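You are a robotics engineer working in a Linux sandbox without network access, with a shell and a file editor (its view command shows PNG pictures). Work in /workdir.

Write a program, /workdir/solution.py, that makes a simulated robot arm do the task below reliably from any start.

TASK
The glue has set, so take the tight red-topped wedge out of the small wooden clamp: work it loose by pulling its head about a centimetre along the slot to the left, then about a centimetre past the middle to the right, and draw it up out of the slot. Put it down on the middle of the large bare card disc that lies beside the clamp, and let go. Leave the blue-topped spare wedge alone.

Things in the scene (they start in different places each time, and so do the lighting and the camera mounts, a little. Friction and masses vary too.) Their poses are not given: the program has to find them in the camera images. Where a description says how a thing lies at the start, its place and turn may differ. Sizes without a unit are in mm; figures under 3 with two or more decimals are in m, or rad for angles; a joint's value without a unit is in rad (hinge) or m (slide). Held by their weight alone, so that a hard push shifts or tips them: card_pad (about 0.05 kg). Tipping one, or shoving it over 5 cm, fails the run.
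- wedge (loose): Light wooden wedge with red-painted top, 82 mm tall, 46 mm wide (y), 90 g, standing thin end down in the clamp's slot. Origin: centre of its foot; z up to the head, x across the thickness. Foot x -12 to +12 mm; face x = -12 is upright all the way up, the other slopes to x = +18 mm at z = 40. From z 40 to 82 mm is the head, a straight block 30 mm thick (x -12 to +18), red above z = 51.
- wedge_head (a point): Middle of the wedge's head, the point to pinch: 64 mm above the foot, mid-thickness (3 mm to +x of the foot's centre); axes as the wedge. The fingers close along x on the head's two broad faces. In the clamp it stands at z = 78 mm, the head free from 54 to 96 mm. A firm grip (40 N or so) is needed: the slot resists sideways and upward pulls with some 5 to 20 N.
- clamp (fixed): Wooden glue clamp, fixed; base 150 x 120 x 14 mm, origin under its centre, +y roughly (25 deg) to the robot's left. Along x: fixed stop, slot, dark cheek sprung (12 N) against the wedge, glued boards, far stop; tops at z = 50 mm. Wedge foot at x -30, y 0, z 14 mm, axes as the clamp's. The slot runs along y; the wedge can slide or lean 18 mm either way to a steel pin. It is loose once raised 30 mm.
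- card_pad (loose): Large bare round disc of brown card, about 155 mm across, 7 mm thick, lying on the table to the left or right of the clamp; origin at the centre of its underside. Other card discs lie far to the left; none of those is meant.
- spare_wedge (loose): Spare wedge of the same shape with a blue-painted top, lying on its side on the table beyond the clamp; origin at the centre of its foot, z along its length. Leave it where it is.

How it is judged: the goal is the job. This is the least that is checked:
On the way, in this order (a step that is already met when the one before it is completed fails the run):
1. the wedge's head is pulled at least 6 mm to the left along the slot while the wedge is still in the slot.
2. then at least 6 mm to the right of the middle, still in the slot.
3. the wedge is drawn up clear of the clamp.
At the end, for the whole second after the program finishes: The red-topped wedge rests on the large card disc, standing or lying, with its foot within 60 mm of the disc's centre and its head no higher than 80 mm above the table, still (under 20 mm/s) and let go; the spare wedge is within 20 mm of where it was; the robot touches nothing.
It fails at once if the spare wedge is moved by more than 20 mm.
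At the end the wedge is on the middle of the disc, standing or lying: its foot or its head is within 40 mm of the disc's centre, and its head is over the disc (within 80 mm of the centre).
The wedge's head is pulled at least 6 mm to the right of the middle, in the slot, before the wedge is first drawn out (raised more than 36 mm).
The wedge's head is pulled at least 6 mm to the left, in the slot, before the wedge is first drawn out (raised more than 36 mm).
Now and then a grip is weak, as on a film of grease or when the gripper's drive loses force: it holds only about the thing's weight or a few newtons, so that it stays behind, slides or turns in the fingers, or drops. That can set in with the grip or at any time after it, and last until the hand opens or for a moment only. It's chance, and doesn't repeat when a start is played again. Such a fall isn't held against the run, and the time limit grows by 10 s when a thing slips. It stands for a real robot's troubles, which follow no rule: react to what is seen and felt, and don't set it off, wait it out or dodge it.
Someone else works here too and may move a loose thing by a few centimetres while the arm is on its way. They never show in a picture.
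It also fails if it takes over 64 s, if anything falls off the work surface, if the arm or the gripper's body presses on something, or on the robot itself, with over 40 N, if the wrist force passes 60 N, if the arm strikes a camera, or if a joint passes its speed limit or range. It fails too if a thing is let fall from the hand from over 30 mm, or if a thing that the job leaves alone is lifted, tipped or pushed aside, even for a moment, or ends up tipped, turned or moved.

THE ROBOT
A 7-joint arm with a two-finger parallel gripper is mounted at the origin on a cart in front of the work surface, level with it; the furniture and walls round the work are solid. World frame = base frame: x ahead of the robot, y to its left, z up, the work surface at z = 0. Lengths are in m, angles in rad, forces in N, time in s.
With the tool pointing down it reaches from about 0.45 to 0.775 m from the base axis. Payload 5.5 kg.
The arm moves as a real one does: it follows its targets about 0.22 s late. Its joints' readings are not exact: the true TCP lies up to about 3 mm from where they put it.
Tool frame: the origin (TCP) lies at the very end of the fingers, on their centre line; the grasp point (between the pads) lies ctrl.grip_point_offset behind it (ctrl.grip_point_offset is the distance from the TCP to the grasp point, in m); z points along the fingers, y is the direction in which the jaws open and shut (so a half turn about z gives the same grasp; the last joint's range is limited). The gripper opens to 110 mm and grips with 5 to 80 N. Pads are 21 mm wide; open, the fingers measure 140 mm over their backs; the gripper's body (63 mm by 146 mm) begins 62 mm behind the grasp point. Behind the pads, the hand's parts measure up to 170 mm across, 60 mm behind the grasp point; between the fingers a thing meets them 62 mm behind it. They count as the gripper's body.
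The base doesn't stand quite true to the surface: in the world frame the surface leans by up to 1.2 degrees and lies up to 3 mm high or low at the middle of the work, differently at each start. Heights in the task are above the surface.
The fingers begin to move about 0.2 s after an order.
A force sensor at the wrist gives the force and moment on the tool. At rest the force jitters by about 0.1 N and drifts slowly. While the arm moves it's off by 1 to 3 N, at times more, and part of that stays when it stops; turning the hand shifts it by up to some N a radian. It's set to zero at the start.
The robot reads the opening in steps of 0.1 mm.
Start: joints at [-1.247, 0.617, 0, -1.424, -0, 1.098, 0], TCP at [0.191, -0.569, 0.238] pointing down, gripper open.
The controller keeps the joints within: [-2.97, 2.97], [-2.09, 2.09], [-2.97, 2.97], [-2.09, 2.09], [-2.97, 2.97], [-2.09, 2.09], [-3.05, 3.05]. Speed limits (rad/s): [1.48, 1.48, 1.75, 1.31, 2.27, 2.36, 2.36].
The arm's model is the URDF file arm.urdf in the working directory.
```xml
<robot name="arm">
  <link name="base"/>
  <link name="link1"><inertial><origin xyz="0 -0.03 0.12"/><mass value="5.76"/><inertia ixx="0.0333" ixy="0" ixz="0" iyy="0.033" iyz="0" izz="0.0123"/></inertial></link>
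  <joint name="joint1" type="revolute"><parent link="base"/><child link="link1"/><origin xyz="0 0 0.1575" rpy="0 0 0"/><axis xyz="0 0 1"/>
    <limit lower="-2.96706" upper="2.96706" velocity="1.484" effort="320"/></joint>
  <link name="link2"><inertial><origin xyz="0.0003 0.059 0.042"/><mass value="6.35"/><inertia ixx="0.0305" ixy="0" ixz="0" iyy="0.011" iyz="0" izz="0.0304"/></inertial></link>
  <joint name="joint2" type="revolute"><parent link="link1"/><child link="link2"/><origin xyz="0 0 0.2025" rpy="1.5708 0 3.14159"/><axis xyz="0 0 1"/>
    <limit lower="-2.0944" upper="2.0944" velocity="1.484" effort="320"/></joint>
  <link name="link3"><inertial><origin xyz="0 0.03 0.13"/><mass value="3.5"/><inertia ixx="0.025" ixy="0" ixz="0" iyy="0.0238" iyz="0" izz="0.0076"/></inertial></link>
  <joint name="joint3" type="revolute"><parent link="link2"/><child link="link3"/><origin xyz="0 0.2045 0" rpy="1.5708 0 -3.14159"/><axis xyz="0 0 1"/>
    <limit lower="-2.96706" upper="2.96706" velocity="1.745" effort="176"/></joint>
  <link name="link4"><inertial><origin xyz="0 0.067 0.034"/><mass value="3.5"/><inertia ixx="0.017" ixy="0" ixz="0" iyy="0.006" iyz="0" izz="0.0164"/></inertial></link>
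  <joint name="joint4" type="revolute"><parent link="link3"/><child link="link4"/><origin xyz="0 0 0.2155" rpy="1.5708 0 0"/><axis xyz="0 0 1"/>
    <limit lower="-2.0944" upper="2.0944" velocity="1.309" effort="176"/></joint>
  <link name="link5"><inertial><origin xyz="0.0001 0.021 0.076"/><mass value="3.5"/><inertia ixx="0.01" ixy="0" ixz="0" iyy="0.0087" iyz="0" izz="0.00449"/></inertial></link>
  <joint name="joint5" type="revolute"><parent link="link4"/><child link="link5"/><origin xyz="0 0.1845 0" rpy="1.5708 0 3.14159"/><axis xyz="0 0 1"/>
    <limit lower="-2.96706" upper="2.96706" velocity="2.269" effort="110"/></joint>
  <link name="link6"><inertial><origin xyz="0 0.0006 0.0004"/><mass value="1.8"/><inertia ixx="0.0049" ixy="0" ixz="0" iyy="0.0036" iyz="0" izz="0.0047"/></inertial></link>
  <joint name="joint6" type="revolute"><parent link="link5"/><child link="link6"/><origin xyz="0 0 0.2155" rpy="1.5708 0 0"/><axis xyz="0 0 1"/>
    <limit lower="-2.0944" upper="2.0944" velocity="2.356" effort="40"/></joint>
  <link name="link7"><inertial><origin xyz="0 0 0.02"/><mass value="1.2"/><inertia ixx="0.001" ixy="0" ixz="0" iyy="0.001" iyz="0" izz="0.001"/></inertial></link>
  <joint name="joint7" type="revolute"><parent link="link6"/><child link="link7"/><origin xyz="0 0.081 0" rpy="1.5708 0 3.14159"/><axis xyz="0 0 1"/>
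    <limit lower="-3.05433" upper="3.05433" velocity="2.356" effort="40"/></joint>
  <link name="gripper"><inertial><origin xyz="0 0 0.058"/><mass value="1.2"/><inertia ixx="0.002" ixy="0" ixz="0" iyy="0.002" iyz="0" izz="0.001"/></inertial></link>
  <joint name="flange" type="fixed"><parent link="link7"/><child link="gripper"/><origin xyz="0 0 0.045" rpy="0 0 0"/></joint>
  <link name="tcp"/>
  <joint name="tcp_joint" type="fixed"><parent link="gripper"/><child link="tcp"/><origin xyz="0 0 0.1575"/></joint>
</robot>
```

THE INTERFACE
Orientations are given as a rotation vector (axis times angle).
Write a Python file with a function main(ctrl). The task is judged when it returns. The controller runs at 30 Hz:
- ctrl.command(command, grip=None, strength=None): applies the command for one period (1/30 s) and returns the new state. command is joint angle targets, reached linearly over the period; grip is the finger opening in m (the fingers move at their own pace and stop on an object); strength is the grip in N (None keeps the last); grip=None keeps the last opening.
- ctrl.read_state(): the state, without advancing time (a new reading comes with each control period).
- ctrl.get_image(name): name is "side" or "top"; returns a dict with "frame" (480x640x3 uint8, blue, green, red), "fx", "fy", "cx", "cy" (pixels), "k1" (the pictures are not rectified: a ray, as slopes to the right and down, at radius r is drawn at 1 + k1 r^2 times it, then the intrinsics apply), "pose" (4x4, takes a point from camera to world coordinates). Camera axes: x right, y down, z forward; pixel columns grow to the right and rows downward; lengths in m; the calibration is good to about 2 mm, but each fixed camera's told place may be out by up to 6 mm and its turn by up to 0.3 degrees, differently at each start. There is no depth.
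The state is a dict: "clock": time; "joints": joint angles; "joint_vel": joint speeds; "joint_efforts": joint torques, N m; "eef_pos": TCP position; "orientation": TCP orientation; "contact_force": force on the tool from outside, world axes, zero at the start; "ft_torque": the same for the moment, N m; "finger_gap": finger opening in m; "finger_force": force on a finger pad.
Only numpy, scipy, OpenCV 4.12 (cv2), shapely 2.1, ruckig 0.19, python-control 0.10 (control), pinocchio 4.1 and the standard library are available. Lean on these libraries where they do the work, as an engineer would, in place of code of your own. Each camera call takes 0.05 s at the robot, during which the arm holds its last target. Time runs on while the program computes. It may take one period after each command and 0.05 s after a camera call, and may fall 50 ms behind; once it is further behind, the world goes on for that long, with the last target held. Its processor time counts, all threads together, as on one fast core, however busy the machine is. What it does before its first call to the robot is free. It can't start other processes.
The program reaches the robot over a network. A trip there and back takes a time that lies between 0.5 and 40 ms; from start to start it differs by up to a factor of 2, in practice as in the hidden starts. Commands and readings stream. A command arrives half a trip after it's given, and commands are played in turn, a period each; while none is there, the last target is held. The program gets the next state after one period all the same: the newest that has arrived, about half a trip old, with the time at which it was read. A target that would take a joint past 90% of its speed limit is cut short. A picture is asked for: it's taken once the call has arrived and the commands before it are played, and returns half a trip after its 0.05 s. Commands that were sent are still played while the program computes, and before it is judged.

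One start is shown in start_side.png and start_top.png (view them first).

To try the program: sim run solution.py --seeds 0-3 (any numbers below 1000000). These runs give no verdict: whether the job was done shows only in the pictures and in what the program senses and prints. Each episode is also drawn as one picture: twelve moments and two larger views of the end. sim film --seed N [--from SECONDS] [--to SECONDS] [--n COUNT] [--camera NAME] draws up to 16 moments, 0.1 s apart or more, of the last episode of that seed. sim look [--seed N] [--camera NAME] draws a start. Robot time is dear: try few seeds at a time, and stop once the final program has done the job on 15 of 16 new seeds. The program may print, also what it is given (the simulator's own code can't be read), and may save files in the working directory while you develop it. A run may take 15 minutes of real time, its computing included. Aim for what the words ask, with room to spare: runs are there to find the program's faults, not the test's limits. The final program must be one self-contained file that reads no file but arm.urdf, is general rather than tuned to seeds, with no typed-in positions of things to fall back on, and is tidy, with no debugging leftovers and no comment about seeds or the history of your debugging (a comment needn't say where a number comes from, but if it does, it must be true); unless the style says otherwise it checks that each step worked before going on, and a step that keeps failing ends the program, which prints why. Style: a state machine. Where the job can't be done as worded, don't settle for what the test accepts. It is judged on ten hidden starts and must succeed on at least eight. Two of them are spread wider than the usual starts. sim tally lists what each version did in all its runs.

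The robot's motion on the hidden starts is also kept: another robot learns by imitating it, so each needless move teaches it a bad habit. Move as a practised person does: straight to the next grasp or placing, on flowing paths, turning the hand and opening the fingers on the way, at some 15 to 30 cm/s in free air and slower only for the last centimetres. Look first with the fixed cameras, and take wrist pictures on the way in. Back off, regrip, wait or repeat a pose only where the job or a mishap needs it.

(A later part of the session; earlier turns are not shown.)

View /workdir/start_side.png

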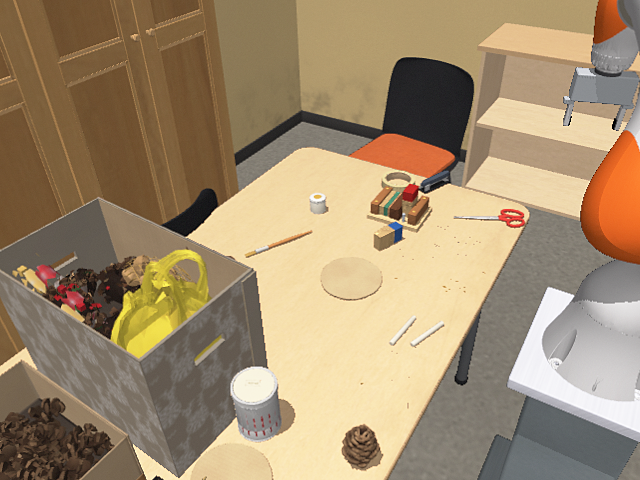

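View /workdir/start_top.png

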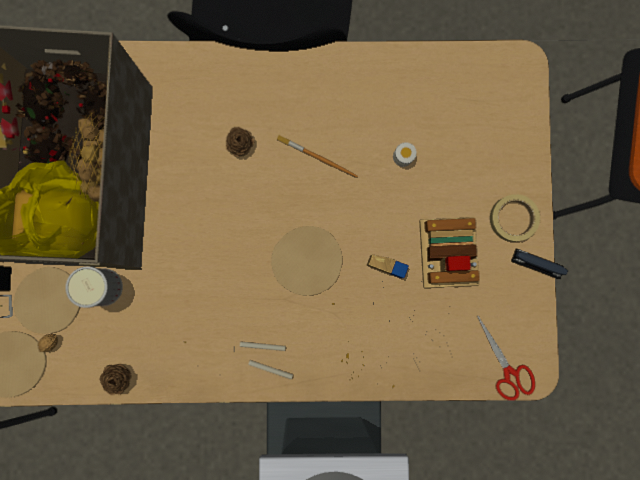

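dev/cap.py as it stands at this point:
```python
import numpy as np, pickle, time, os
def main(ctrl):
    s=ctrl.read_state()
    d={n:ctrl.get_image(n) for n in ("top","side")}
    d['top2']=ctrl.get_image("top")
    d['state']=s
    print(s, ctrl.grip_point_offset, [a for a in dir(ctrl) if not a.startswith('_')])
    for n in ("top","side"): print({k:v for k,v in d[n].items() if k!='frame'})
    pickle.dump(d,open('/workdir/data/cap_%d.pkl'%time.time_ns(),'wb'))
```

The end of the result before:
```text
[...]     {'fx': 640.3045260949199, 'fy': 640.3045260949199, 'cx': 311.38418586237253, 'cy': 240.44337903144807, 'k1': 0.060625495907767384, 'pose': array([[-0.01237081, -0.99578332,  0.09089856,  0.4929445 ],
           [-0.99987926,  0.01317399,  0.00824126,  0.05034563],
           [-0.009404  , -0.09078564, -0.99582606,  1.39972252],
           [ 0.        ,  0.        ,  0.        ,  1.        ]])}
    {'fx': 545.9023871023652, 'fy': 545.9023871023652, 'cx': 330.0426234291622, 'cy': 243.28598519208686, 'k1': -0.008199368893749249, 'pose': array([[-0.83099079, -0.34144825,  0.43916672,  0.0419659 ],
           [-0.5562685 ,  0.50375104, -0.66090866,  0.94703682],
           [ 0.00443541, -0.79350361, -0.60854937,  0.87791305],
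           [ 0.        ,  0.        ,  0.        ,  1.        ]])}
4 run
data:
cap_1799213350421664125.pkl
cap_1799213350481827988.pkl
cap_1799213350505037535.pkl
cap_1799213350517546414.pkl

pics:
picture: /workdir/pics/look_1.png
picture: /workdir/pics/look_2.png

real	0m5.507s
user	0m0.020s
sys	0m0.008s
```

```bash
cd /workdir; ls -la pics; python3 -c "
import pickle,glob,cv2,numpy as np
T=[];S=[]
for f in sorted(glob.glob('data/cap_*')):
    d=pickle.load(open(f,'rb')); print(f,d['top']['pose'][:3,3], np.abs(d['top']['frame'].astype(int)-d['top2']['frame']).mean())
    T.append(d['top']['frame']);S.append(d['side']['frame'])
cv2.imwrite('pics/t.png',np.vstack([np.hstack(T[:2]),np.hstack(T[2:])]))
cv2.imwrite('pics/s.png',np.vstack([np.hstack(S[:2]),np.hstack(S[2:])]))
"
```

View /workdir/pics/t.png

View /workdir/pics/s.png

View /workdir/pics/look_1.png

```text
total 916
drwxr-xr-x 2 agent agent   4096 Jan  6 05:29 .
drwxr-xr-x 5 agent agent   4096 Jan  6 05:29 ..
-rw-r--r-- 1 agent agent 457532 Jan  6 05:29 look_1.png
-rw-r--r-- 1 agent agent 467068 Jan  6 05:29 look_2.png
data/cap_1799213350421664125.pkl [0.51996495 0.0616103  1.38798144] 0.7021918402777778
data/cap_1799213350481827988.pkl [0.4929445  0.05034563 1.39972252] 0.7134700520833334
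data/cap_1799213350505037535.pkl [0.54213675 0.06788289 1.38208788] 0.71845703125
data/cap_1799213350517546414.pkl [0.50057419 0.03929372 1.40838241] 0.7227278645833334
```

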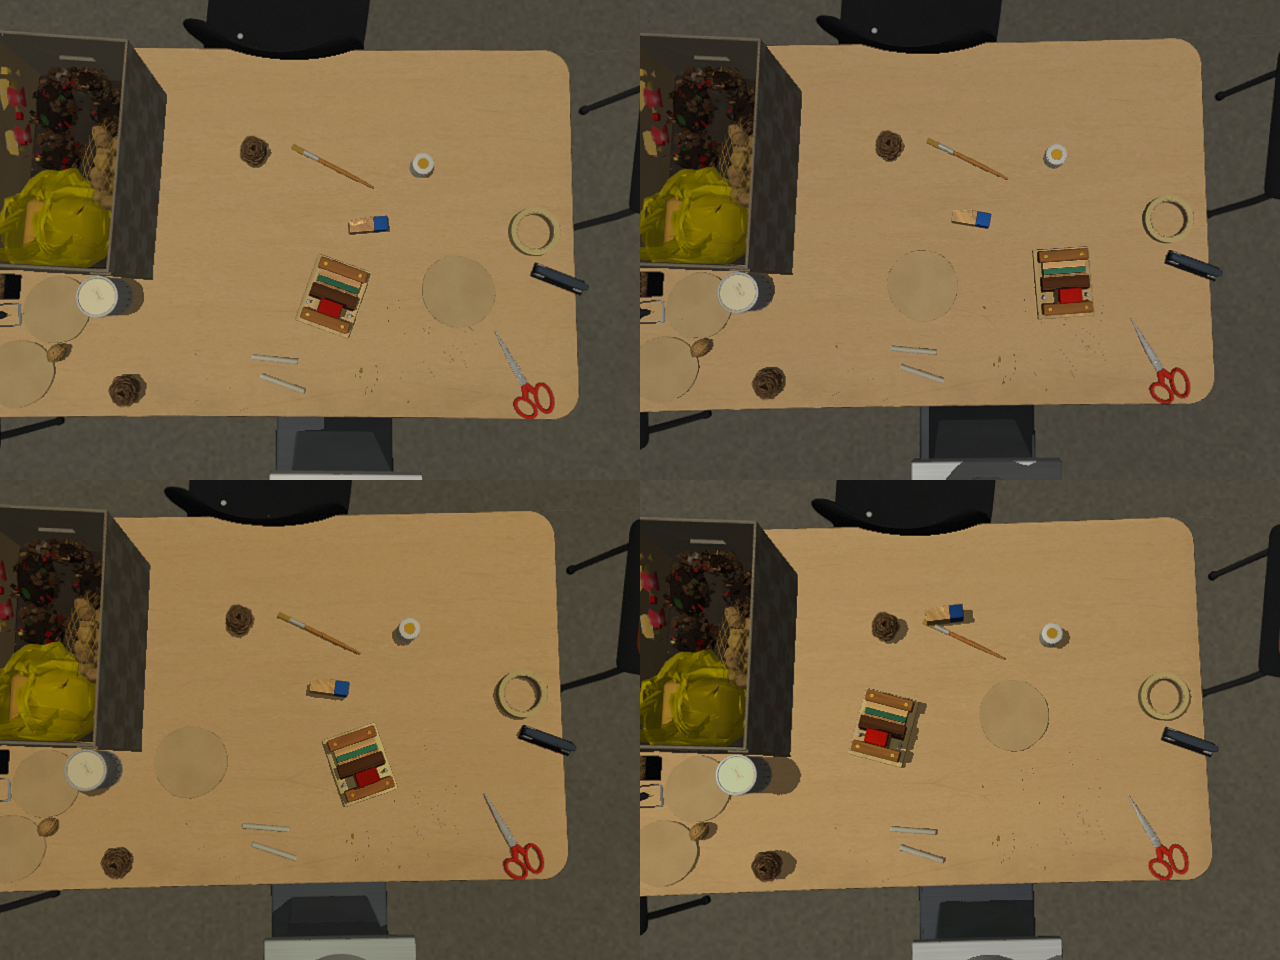

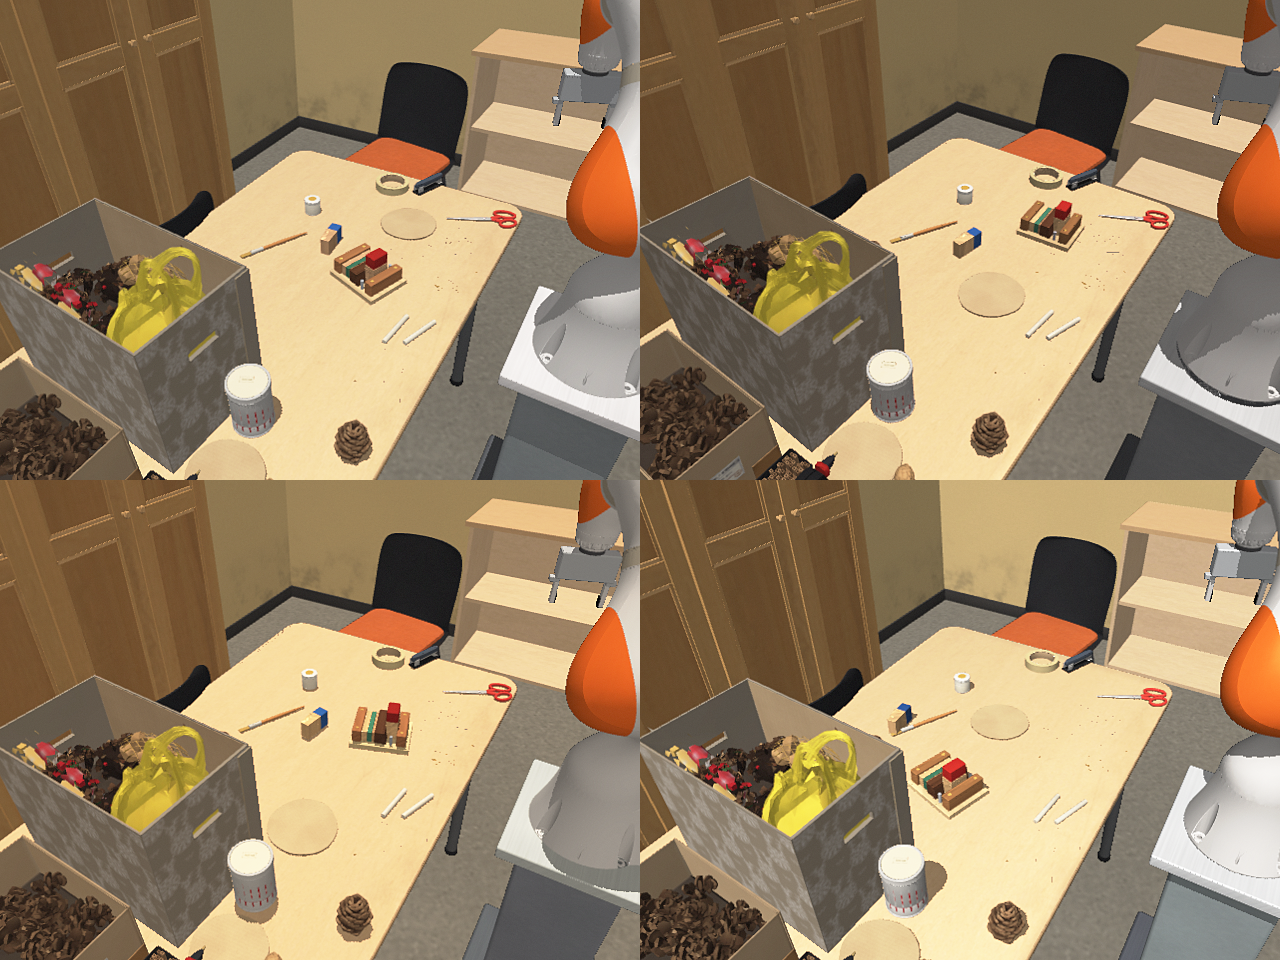

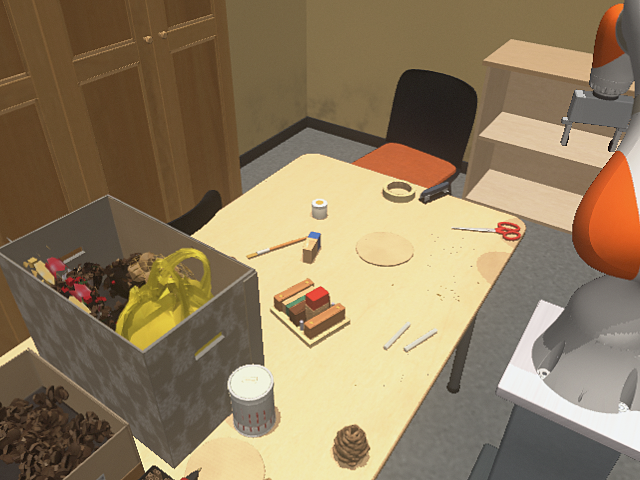

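```bash
cd /workdir; cat > dev/zoom.py <<'E'
import pickle,glob,cv2,numpy as np
rows=[[],[]]
for f in sorted(glob.glob('data/cap_*'))[:4]:
    d=pickle.load(open(f,'rb'))
    for i,n in enumerate(('top','side')):
        im=d[n]['frame']; b,g,r=[im[...,k].astype(int) for k in range(3)]
        m=((r>2.5*g)&(r>2.5*b)&(r>80)).astype(np.uint8)
        m=cv2.morphologyEx(m,cv2.MORPH_OPEN,np.ones((7,7)))
        m[:,:200]=0; m[:,500:]=0; 
        if n=='side': m[:185]=0
        y,x=np.nonzero(m); x=int(x.mean());y=int(y.mean())
        if n=='top': y-=18
        else: y+=10;x-=8
        rows[i].append(cv2.resize(im[y-48:y+48,x-48:x+48],None,fx=5,fy=5,interpolation=cv2.INTER_NEAREST))
cv2.imwrite('pics/z.png',np.vstack([np.hstack(r) for r in rows]))
E
python3 dev/zoom.py
```

View /workdir/pics/z.png

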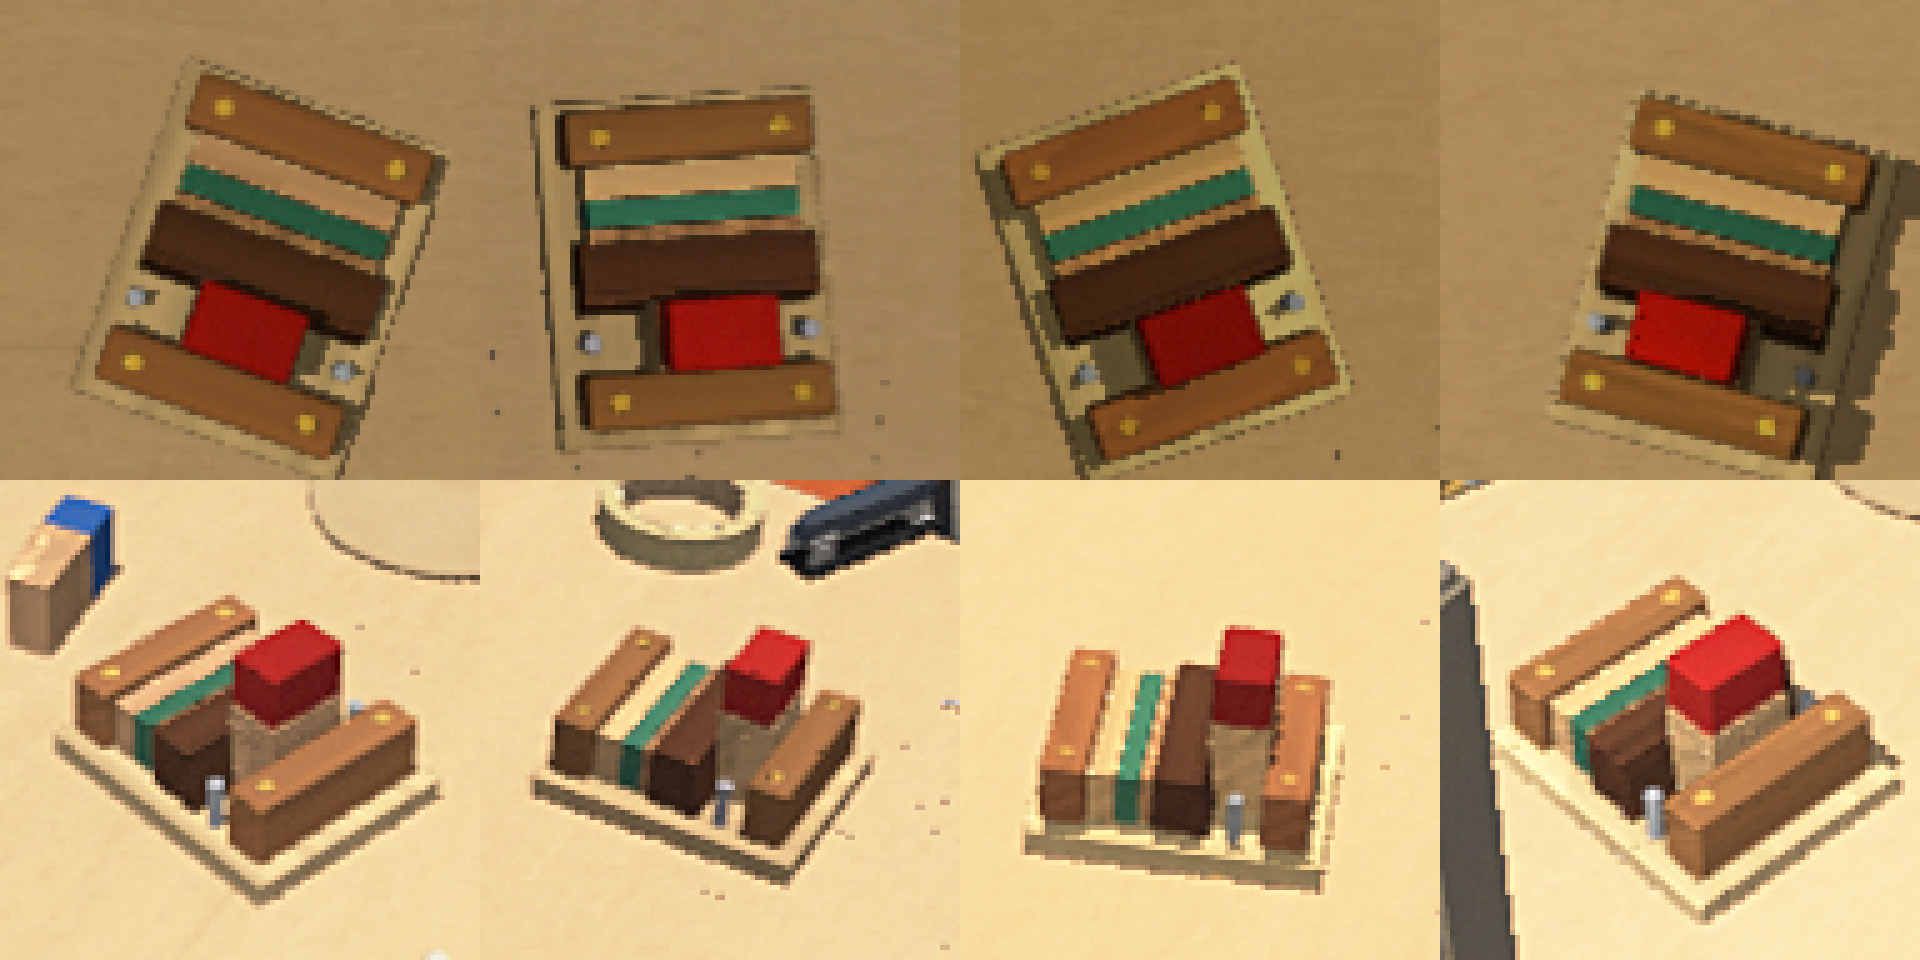

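```bash
cd /workdir; mkdir -p looks; for s in $(seq 10 39); do p=$(sim look --seed $s --camera top | sed 's/picture: //'); mv $p looks/top_$s.png; done; python3 -c "
import cv2,numpy as np
I=[cv2.resize(cv2.imread(f'looks/top_{s}.png')[60:420,60:600],None,fx=.7,fy=.7,interpolation=cv2.INTER_AREA) for s in range(10,40)]
cv2.imwrite('pics/many.png',np.vstack([np.hstack(I[i:i+5]) for i in range(0,30,5)]))"
```

View /workdir/pics/many.png

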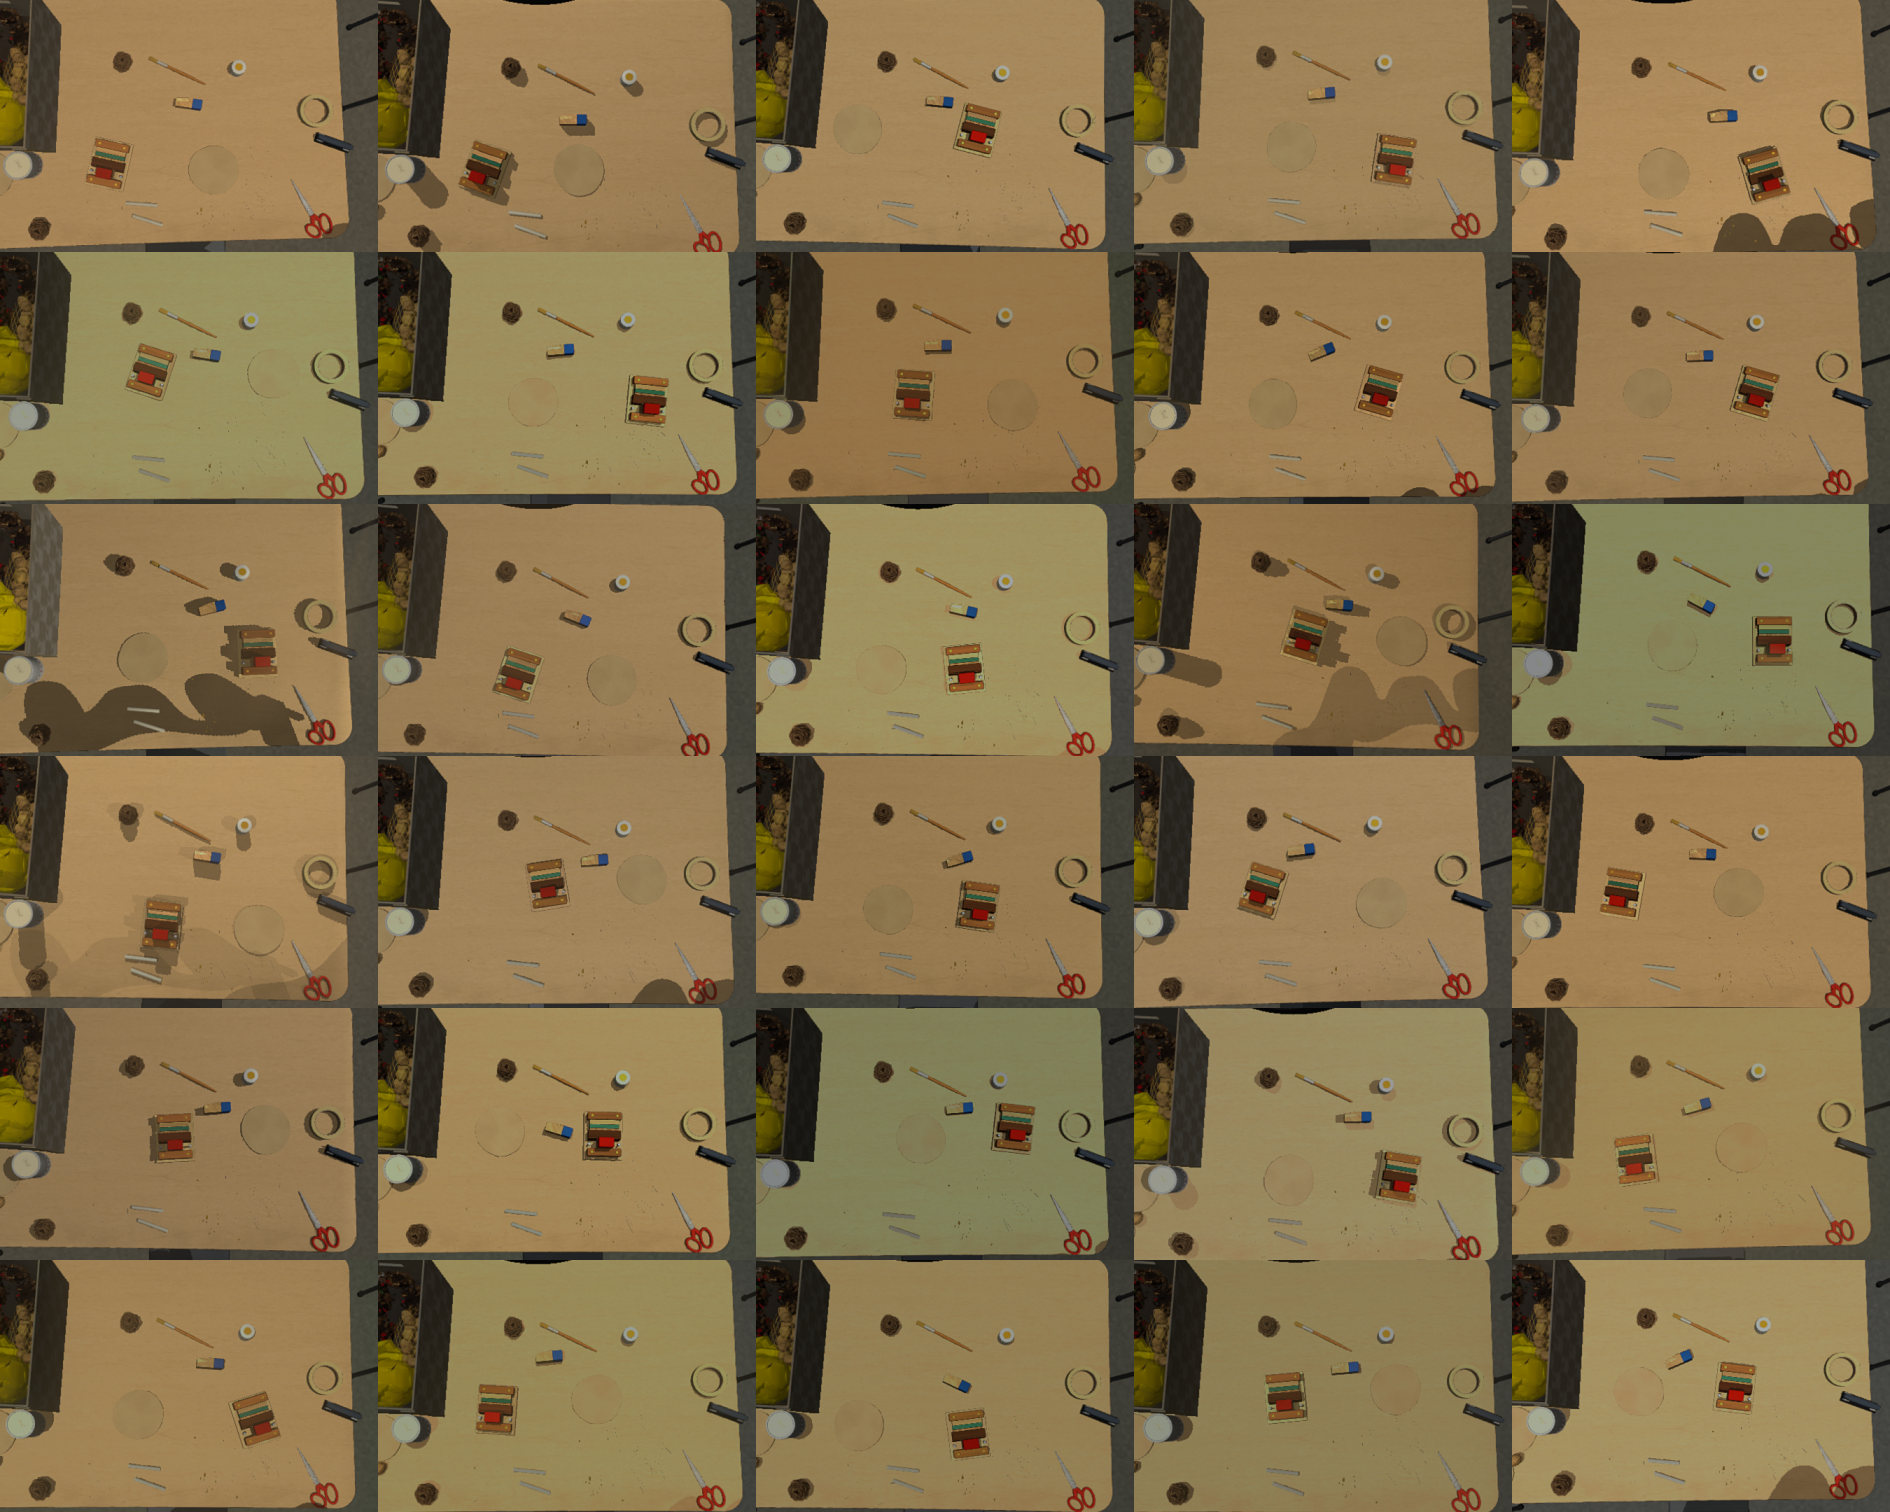

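```bash
cd /workdir; cat > dev/cap.py <<'E'
import numpy as np, pickle, time, os
def main(ctrl):
    d={n:ctrl.get_image(n) for n in ("top","side")}
    name='/workdir/data/tmp_%d.pkl'%time.time_ns()
    pickle.dump(d,open(name,'wb')); print('FILE',name)
E
cat > dev/ren.py <<'E'
import sys,re,os
pre=sys.argv[1]
for l in sys.stdin:
    m=re.match(r'seed (\d+)',l)
    if m: s=m.group(1)
    m=re.search(r'FILE (\S+)',l)
    if m: os.rename(m.group(1),f'/workdir/data/{pre}_{s}.pkl')
    else: print(l,end='')
E
i=0; for p in "350421664125 0" "350481827988 3" "350505037535 1" "350517546414 2"; do set -- $p; mv data/cap_1799213$1.pkl data/cap_$2.pkl; done
sim run dev/cap.py --seeds 11,15,17,20,22,24,25,31,32,34,37,38 | python3 dev/ren.py cap | grep -v peaks | grep seed; python3 -c "
import pickle,glob,cv2,numpy as np
I=[pickle.load(open(f'data/cap_{s}.pkl','rb'))['side']['frame'][120:400,170:560] for s in (11,15,17,20,22,24,25,31,32,34,37,38)]
cv2.imwrite('pics/many.png',np.vstack([np.hstack(I[i:i+4]) for i in range(0,12,4)]))"
```

View /workdir/pics/many.png

```text
seed 11: ran (1.43 s)
seed 15: ran (1.44 s)
seed 17: ran (1.43 s)
seed 20: ran (1.43 s)
seed 22: ran (1.43 s)
seed 24: ran (1.45 s)
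seed 25: ran (1.43 s)
seed 31: ran (1.44 s)
seed 32: ran (1.43 s)
seed 34: ran (1.44 s)
seed 37: ran (1.45 s)
seed 38: ran (1.43 s)
```

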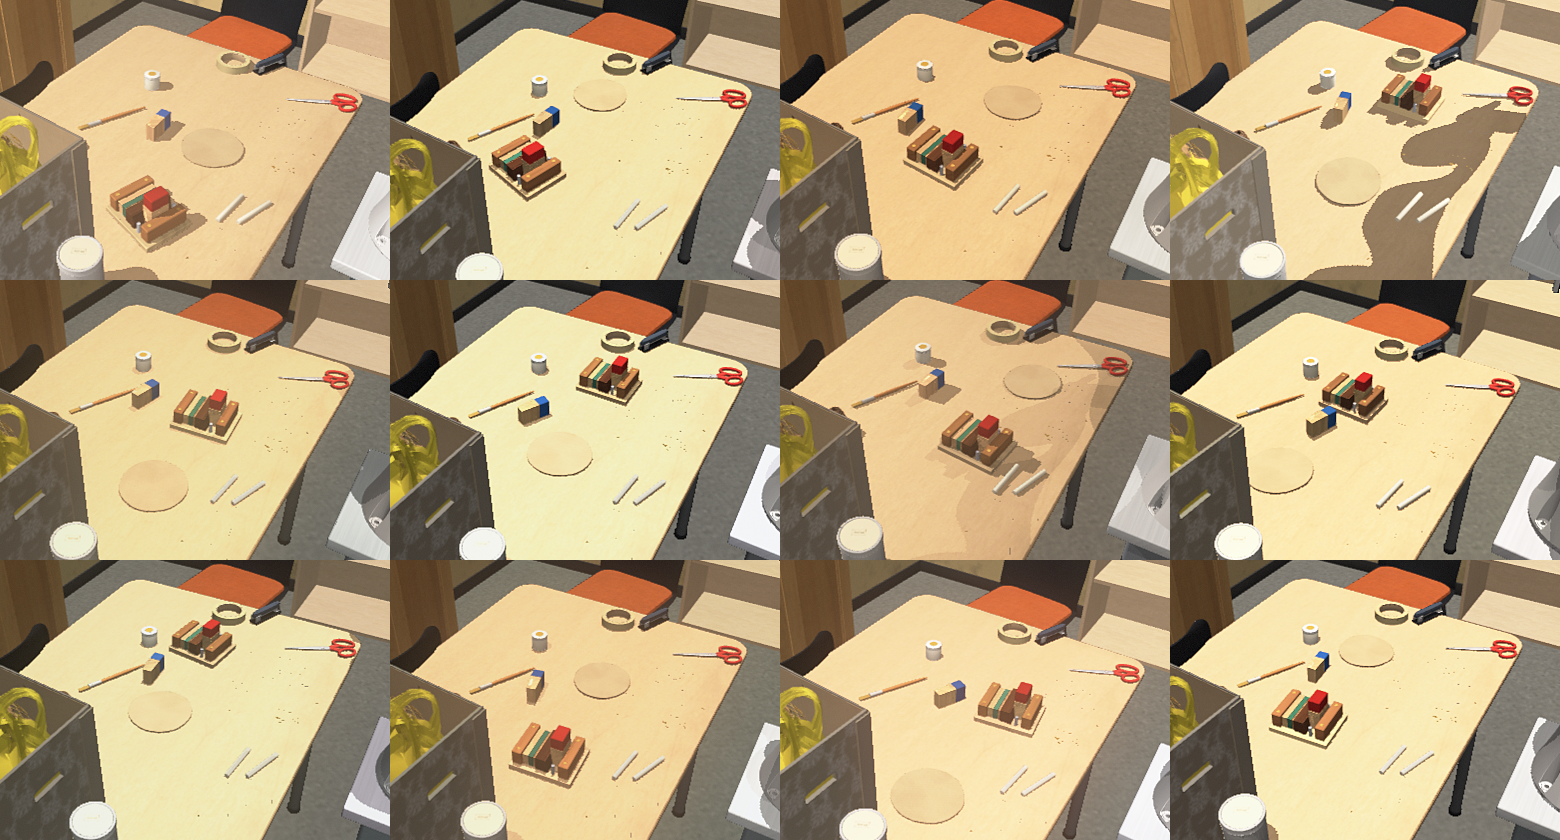

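```bash
cd /workdir; cat > dev/v0.py <<'E'
import pickle,glob,cv2,numpy as np
class View:
    def __init__(s,d): s.im=d['frame']; s.f=np.array([d['fx'],d['fy']]); s.c=np.array([d['cx'],d['cy']]); s.k=d['k1']; s.R=d['pose'][:3,:3]; s.t=d['pose'][:3,3]
    def project(s,P):
        q=(P-s.t)@s.R; u=q[...,:2]/q[...,2:]; return u*(1+s.k*(u*u).sum(-1,keepdims=True))*s.f+s.c
    def lift(s,uv,z):
        d=(np.asarray(uv,float)-s.c)/s.f; u=d
        for _ in range(4): u=d/(1+s.k*(u*u).sum(-1,keepdims=True))
        r=np.concatenate([u,np.ones_like(u[...,:1])],-1)@s.R.T
        return s.t+r*(z-s.t[2])/r[...,2:]
def red(im):
    b,g,r=cv2.split(im.astype(np.float32))
    return (r-2*g+b)/(r+20), (r-g)/(r+20)
if __name__=='__main__':
  out=[]
  for f in sorted(glob.glob('data/cap_*')):
    d=pickle.load(open(f,'rb')); t=View(d['top']); s=View(d['side'])
    a,c=red(t.im); m=((a>.25)&(c>.35)).astype(np.uint8); m=cv2.morphologyEx(m,cv2.MORPH_OPEN,np.ones((7,7)));m[:,:150]=0
    y,x=np.nonzero(m); uv=np.array([x.mean(),y.mean()]); P=t.lift(uv,.096); u2=s.project(P)
    print(f,len(x),P.round(3),t.im[int(uv[1]),int(uv[0])],s.im[int(u2[1]),int(u2[0])],s.im[int(u2[1])+12,int(u2[0])])
    row=[]
    for v,u in((t,uv+[0,-14]),(s,u2+[-10,14])):
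        x,y=u.astype(int); im=v.im[y-40:y+40,x-40:x+40]; a,c=red(im)
        row+= [im,cv2.cvtColor(np.clip(a*300+60,0,255).astype(np.uint8),cv2.COLOR_GRAY2BGR)]
    out.append(np.vstack(row))
  o=np.vstack([np.hstack(out[:8]),np.hstack(out[8:16])])
  cv2.imwrite('pics/z.png',cv2.resize(o,None,fx=3,fy=3,interpolation=cv2.INTER_NEAREST))
E
python3 dev/v0.py
```

View /workdir/pics/z.png

```text
data/cap_0.pkl 391 [ 0.473 -0.026  0.096] [ 86 133 163] [156 209 243] [158 213 240]
data/cap_1.pkl 374 [ 0.465 -0.095  0.096] [ 24  60 107] [161 221 248] [ 79 126 205]
data/cap_11.pkl 357 [0.486 0.28  0.096] [  5  12 126] [ 63  80 201] [ 60  84 147]
data/cap_15.pkl 356 [0.581 0.083 0.096] [ 93 143 153] [174 230 244] [169 228 244]
data/cap_17.pkl 382 [0.505 0.055 0.096] [ 73 117 149] [145 204 242] [143 203 242]
data/cap_2.pkl 392 [0.548 0.124 0.096] [ 88 136 170] [174 225 248] [171 226 248]
data/cap_20.pkl 343 [ 0.496 -0.231  0.096] [ 42  74 112] [179 231 251] [ 82 129 197]
data/cap_22.pkl 339 [ 0.502 -0.039  0.096] [  8  21 163] [ 64  84 229] [ 53  73 132]
data/cap_24.pkl 378 [ 0.525 -0.198  0.096] [ 45  87 125] [186 234 243] [ 92 150 221]
data/cap_25.pkl 394 [0.438 0.013 0.096] [ 83 124 155] [144 196 233] [133 184 223]
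data/cap_3.pkl 359 [ 0.498 -0.177  0.096] [ 12  19 151] [ 46  52 210] [23 25 92]
data/cap_31.pkl 432 [ 0.554 -0.143  0.096] [ 95 148 165] [178 232 251] [174 233 254]
data/cap_32.pkl 358 [ 0.625 -0.188  0.096] [ 10  15 133] [ 57  70 225] [ 41  53 104]
data/cap_34.pkl 312 [0.512 0.21  0.096] [ 21  41 155] [ 60  77 221] [ 54  69 167]
data/cap_37.pkl 340 [ 0.474 -0.045  0.096] [  1   9 123] [ 61  77 212] [ 50  66 135]
data/cap_38.pkl 327 [0.585 0.148 0.096] [ 19  32 129] [ 40  46 221] [10 14 96]
```

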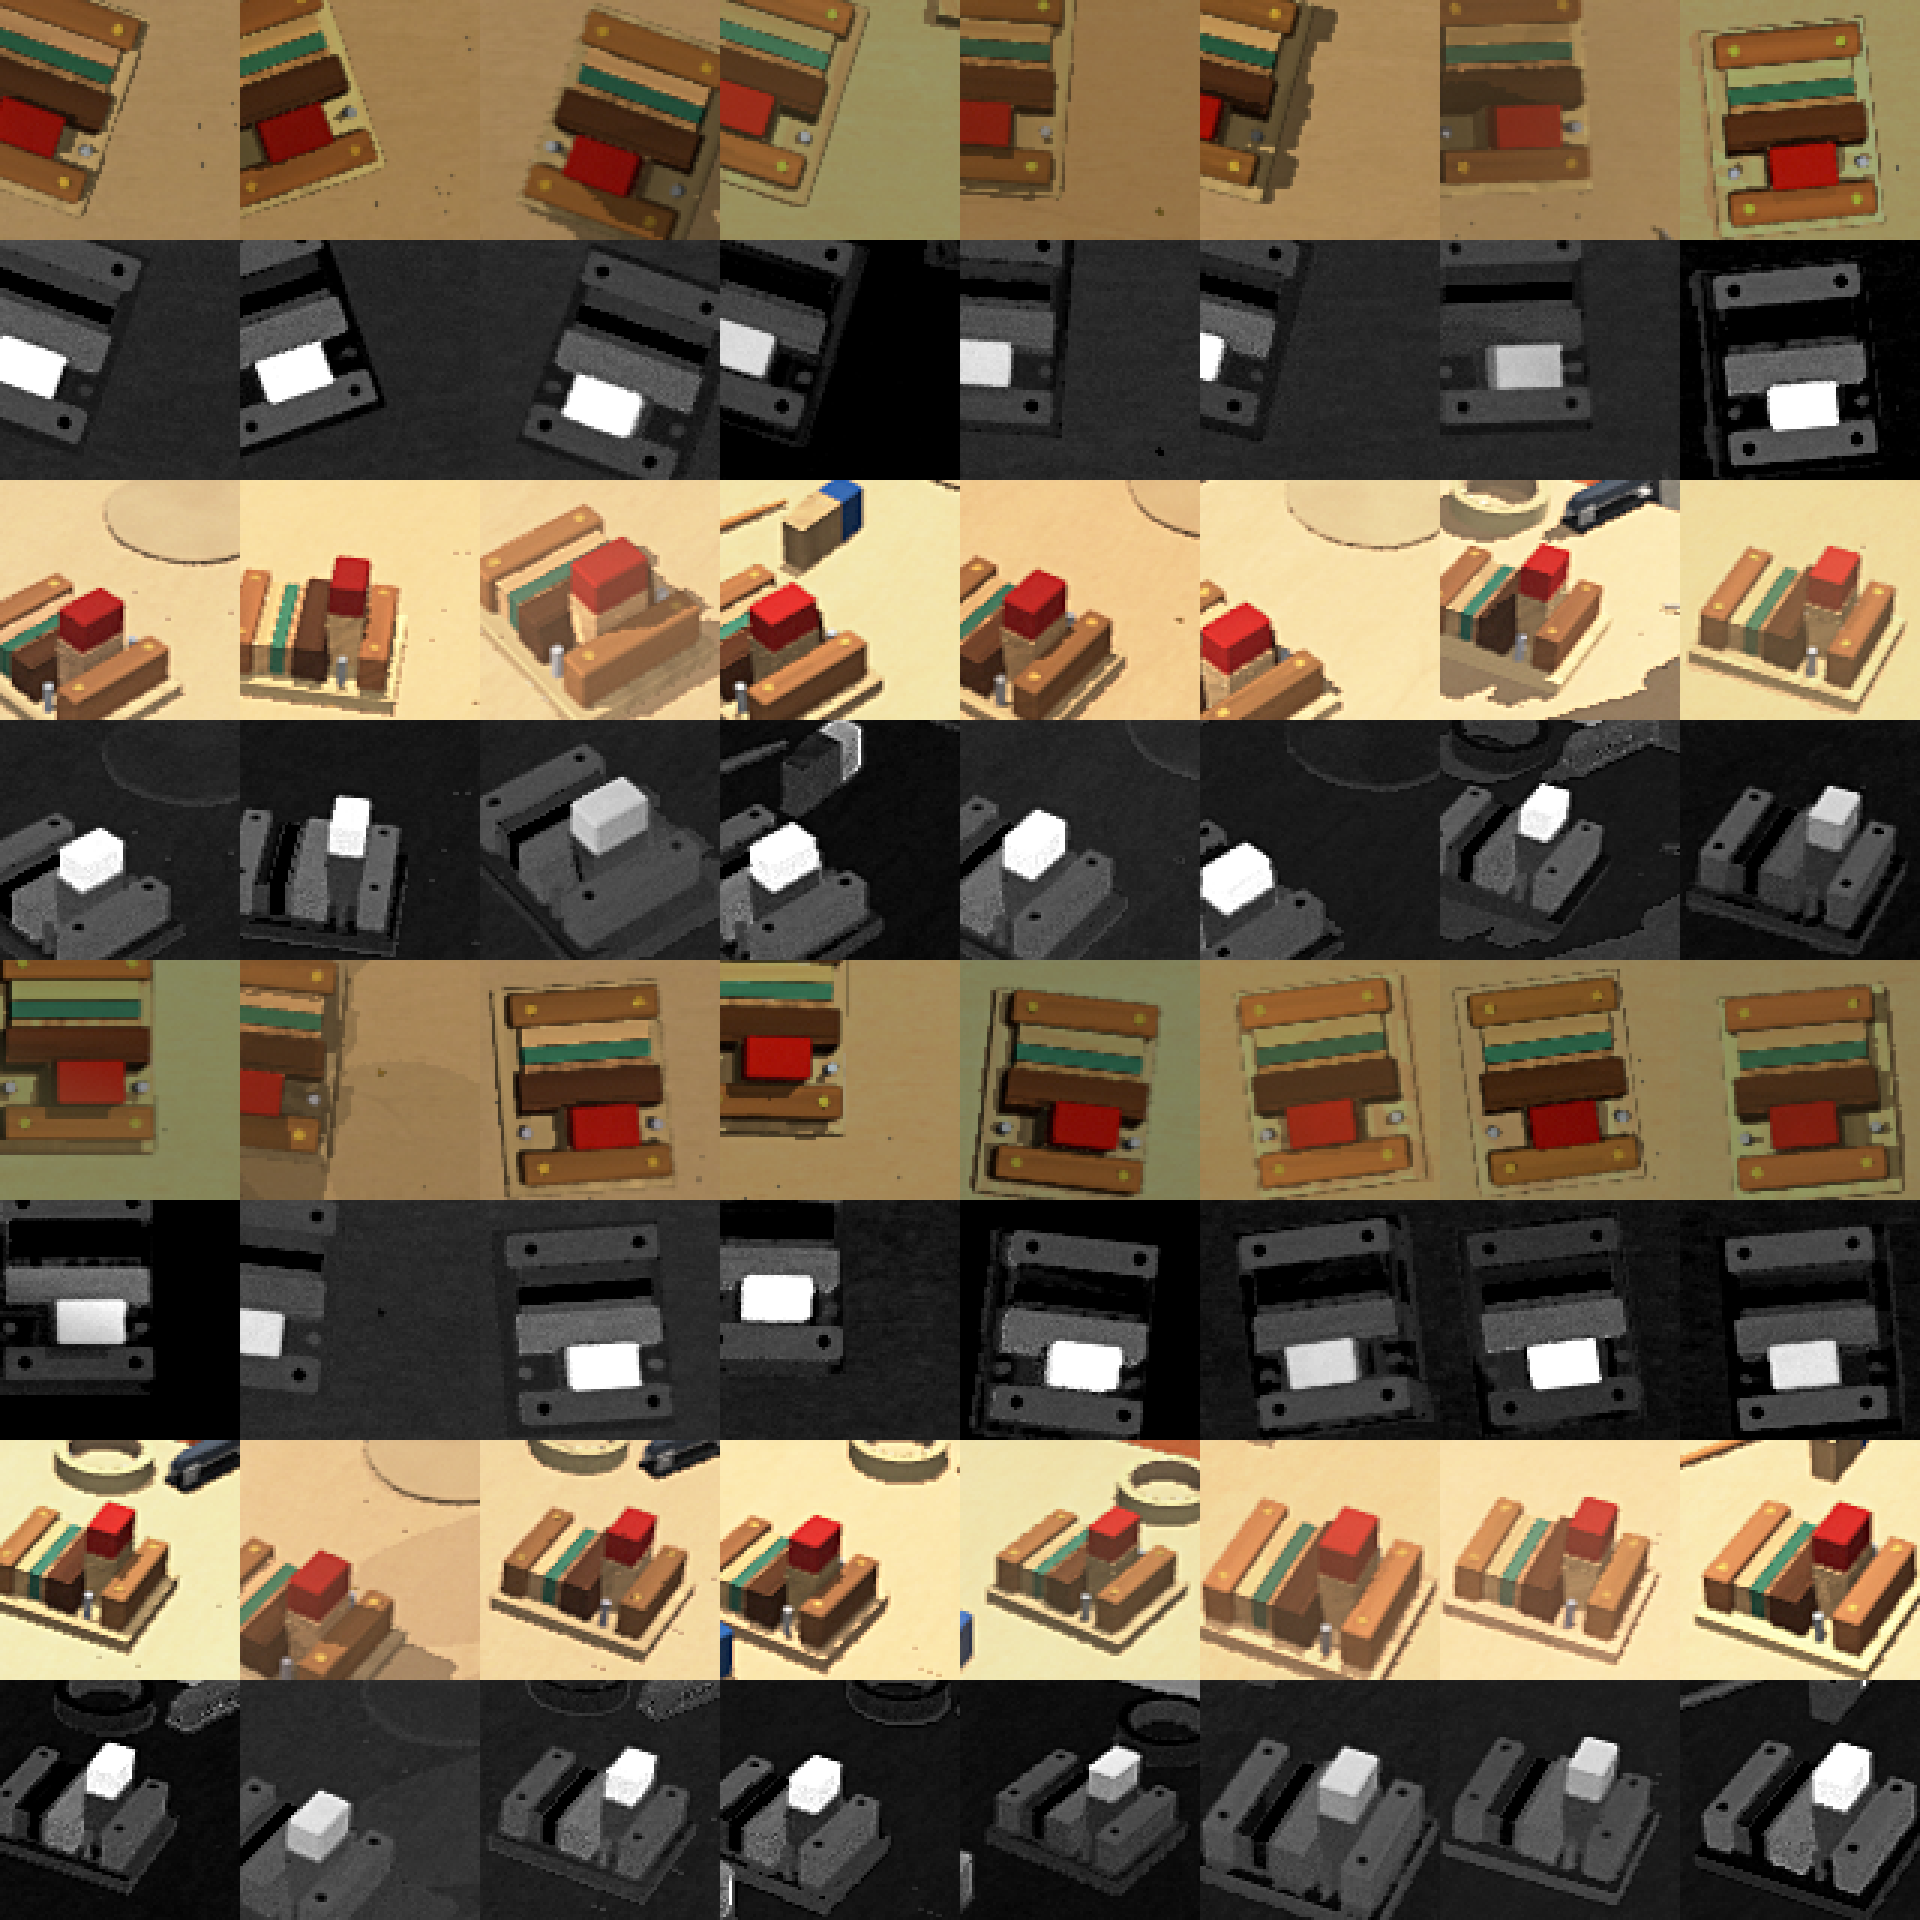

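```bash
cd /workdir; cat > dev/v1.py <<'E'
import sys; sys.path.insert(0,'dev')
from v0 import *
np.set_printoptions(suppress=True,precision=1,linewidth=200)
A=[];W=[]
for f in sorted(glob.glob('data/cap_*')):
    d=pickle.load(open(f,'rb')); t=View(d['top']); s=View(d['side'])
    a,c=red(t.im); m=((a>.3)&(c>.35)).astype(np.uint8); m=cv2.morphologyEx(m,cv2.MORPH_OPEN,np.ones((7,7)));m[:,:150]=0
    n,l,st,ce=cv2.connectedComponentsWithStats(m); k=1+st[1:,4].argmax(); P=t.lift(ce[k],.096)
    b,g,r=cv2.split(t.im.astype(float)); gm=((g-r)/(g+20)>.12)&(g>b); y,x=np.nonzero(gm); G=t.lift(np.c_[x,y],.05); G=G[np.linalg.norm(G-P,axis=1)<.1]
    gc=G.mean(0); w,v=np.linalg.eigh(np.cov(G[:,:2].T)); ex=v[:,0]*np.sign(v[:,0]@(gc-P)[:2]); ey=np.array([-ex[1],ex[0]]); R=np.eye(3);R[:2,0]=ex;R[:2,1]=ey
    S=[]
    for sx,sy in((-.027,.037),(-.027,-.037),(.09,.037),(.09,-.037)):
        u=t.project(P+R@[sx,sy,-.046]); x,y=np.round(u).astype(int); bl=cv2.GaussianBlur(a,(0,0),1)-cv2.GaussianBlur(a,(0,0),2)
        p=bl[y-3:y+4,x-3:x+4]; j,i=np.unravel_index(p.argmin(),p.shape); x+=i-3;y+=j-3
        p=np.maximum(-bl[y-2:y+3,x-2:x+3],0); yy,xx=np.mgrid[-2:3,-2:3]; S.append(t.lift([x+(p*xx).sum()/p.sum(),y+(p*yy).sum()/p.sum()],.051))
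    S=np.array(S); L=(S-P)@R; A.append(L[:,:2].ravel()*1e3)
    print(f,np.degrees(np.arctan2(ex[1],ex[0])).round(1),A[-1],((gc-P)@R)[:2]*1e3,np.sqrt(12*w)*1e3)
    X,Y=np.meshgrid(np.arange(-.06,.12,.00025),np.arange(-.07,.07,.00025)); Q=S.mean(0)+np.stack([X-.031,Y,0*X-.001],-1)@R.T; uv=t.project(Q).astype(np.float32)
    W.append(cv2.remap(t.im,uv,None,cv2.INTER_CUBIC))
print(np.mean(A,0),np.std(A,0))
cv2.imwrite('pics/z.png',np.mean(W,0).astype(np.uint8))
E
python3 dev/v1.py
```

View /workdir/pics/z.png

```text
data/cap_0.pkl -19.7 [-27.8  38.2 -27.8 -38.1  84.   38.2  83.7 -38.1] [51.4 -0.1] [11.2 89.4]
data/cap_1.pkl 17.9 [-28.5  36.9 -28.1 -38.9  82.9  37.5  83.  -38.3] [51.   0.2] [10.9 89.2]
data/cap_11.pkl -18.9 [-27.3  39.5 -26.9 -36.1  83.5  39.6  83.7 -36. ] [51.9 -0.4] [11.  89.9]
data/cap_15.pkl -18.3 [-27.3  39.3 -27.2 -36.8  84.1  39.4  84.1 -36.6] [51.5  0.4] [11.4 89.3]
data/cap_17.pkl -5.5 [-27.5  39.1 -26.9 -36.8  84.2  39.5  84.3 -36.5] [51.7  0.6] [10.3 88.8]
data/cap_2.pkl -16.6 [-27.7  40.8 -27.5 -35.9  84.5  40.6  84.6 -35.2] [51.7  0.9] [10.8 89.9]
data/cap_20.pkl 1.4 [-26.7  37.8 -27.1 -38.8  85.5  36.8  85.1 -39.8] [52.8  0.1] [10.2 89.5]
data/cap_22.pkl 6.2 [-28.1  37.5 -28.4 -38.6  83.4  37.   83.2 -39. ] [51.2 -0.1] [11.3 89.9]
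data/cap_24.pkl 0.1 [-26.9  37.3 -26.7 -37.9  84.1  37.7  84.3 -37.7] [51.7  1.9] [10.2 90.8]
data/cap_25.pkl -5.2 [-28.1  37.9 -28.2 -38.1  83.2  37.7  83.1 -38.1] [51.1 -0.1] [10.5 89. ]
data/cap_3.pkl 3.3 [-26.7  35.7 -26.7 -40.1  84.5  35.2  84.5 -39.7] [52.3  0.2] [11.  91.2]
data/cap_31.pkl -1.8 [-26.1  36.6 -25.4 -39.2  85.8  37.5  86.4 -38.3] [53.2  0.7] [11.2 88.8]
data/cap_32.pkl -7.1 [-26.2  36.3 -26.3 -39.7  85.4  36.3  85.4 -39.9] [52.8  0.4] [11.5 91.9]
data/cap_34.pkl 6.1 [-27.4  38.7 -27.2 -37.   84.1  38.4  83.9 -37.1] [51.8 -0.2] [10.7 88.9]
data/cap_37.pkl 8.1 [-27.8  36.5 -27.7 -39.4  83.6  36.9  83.7 -39.5] [51.9 -1.1] [11.2 89.5]
data/cap_38.pkl 5.9 [-26.1  37.5 -26.7 -38.3  85.3  36.4  84.8 -39.4] [52.5 -1.4] [11.  88.1]
[-27.3  37.9 -27.2 -38.1  84.3  37.8  84.2 -38.1] [0.7 1.3 0.8 1.2 0.8 1.4 0.9 1.4]
```

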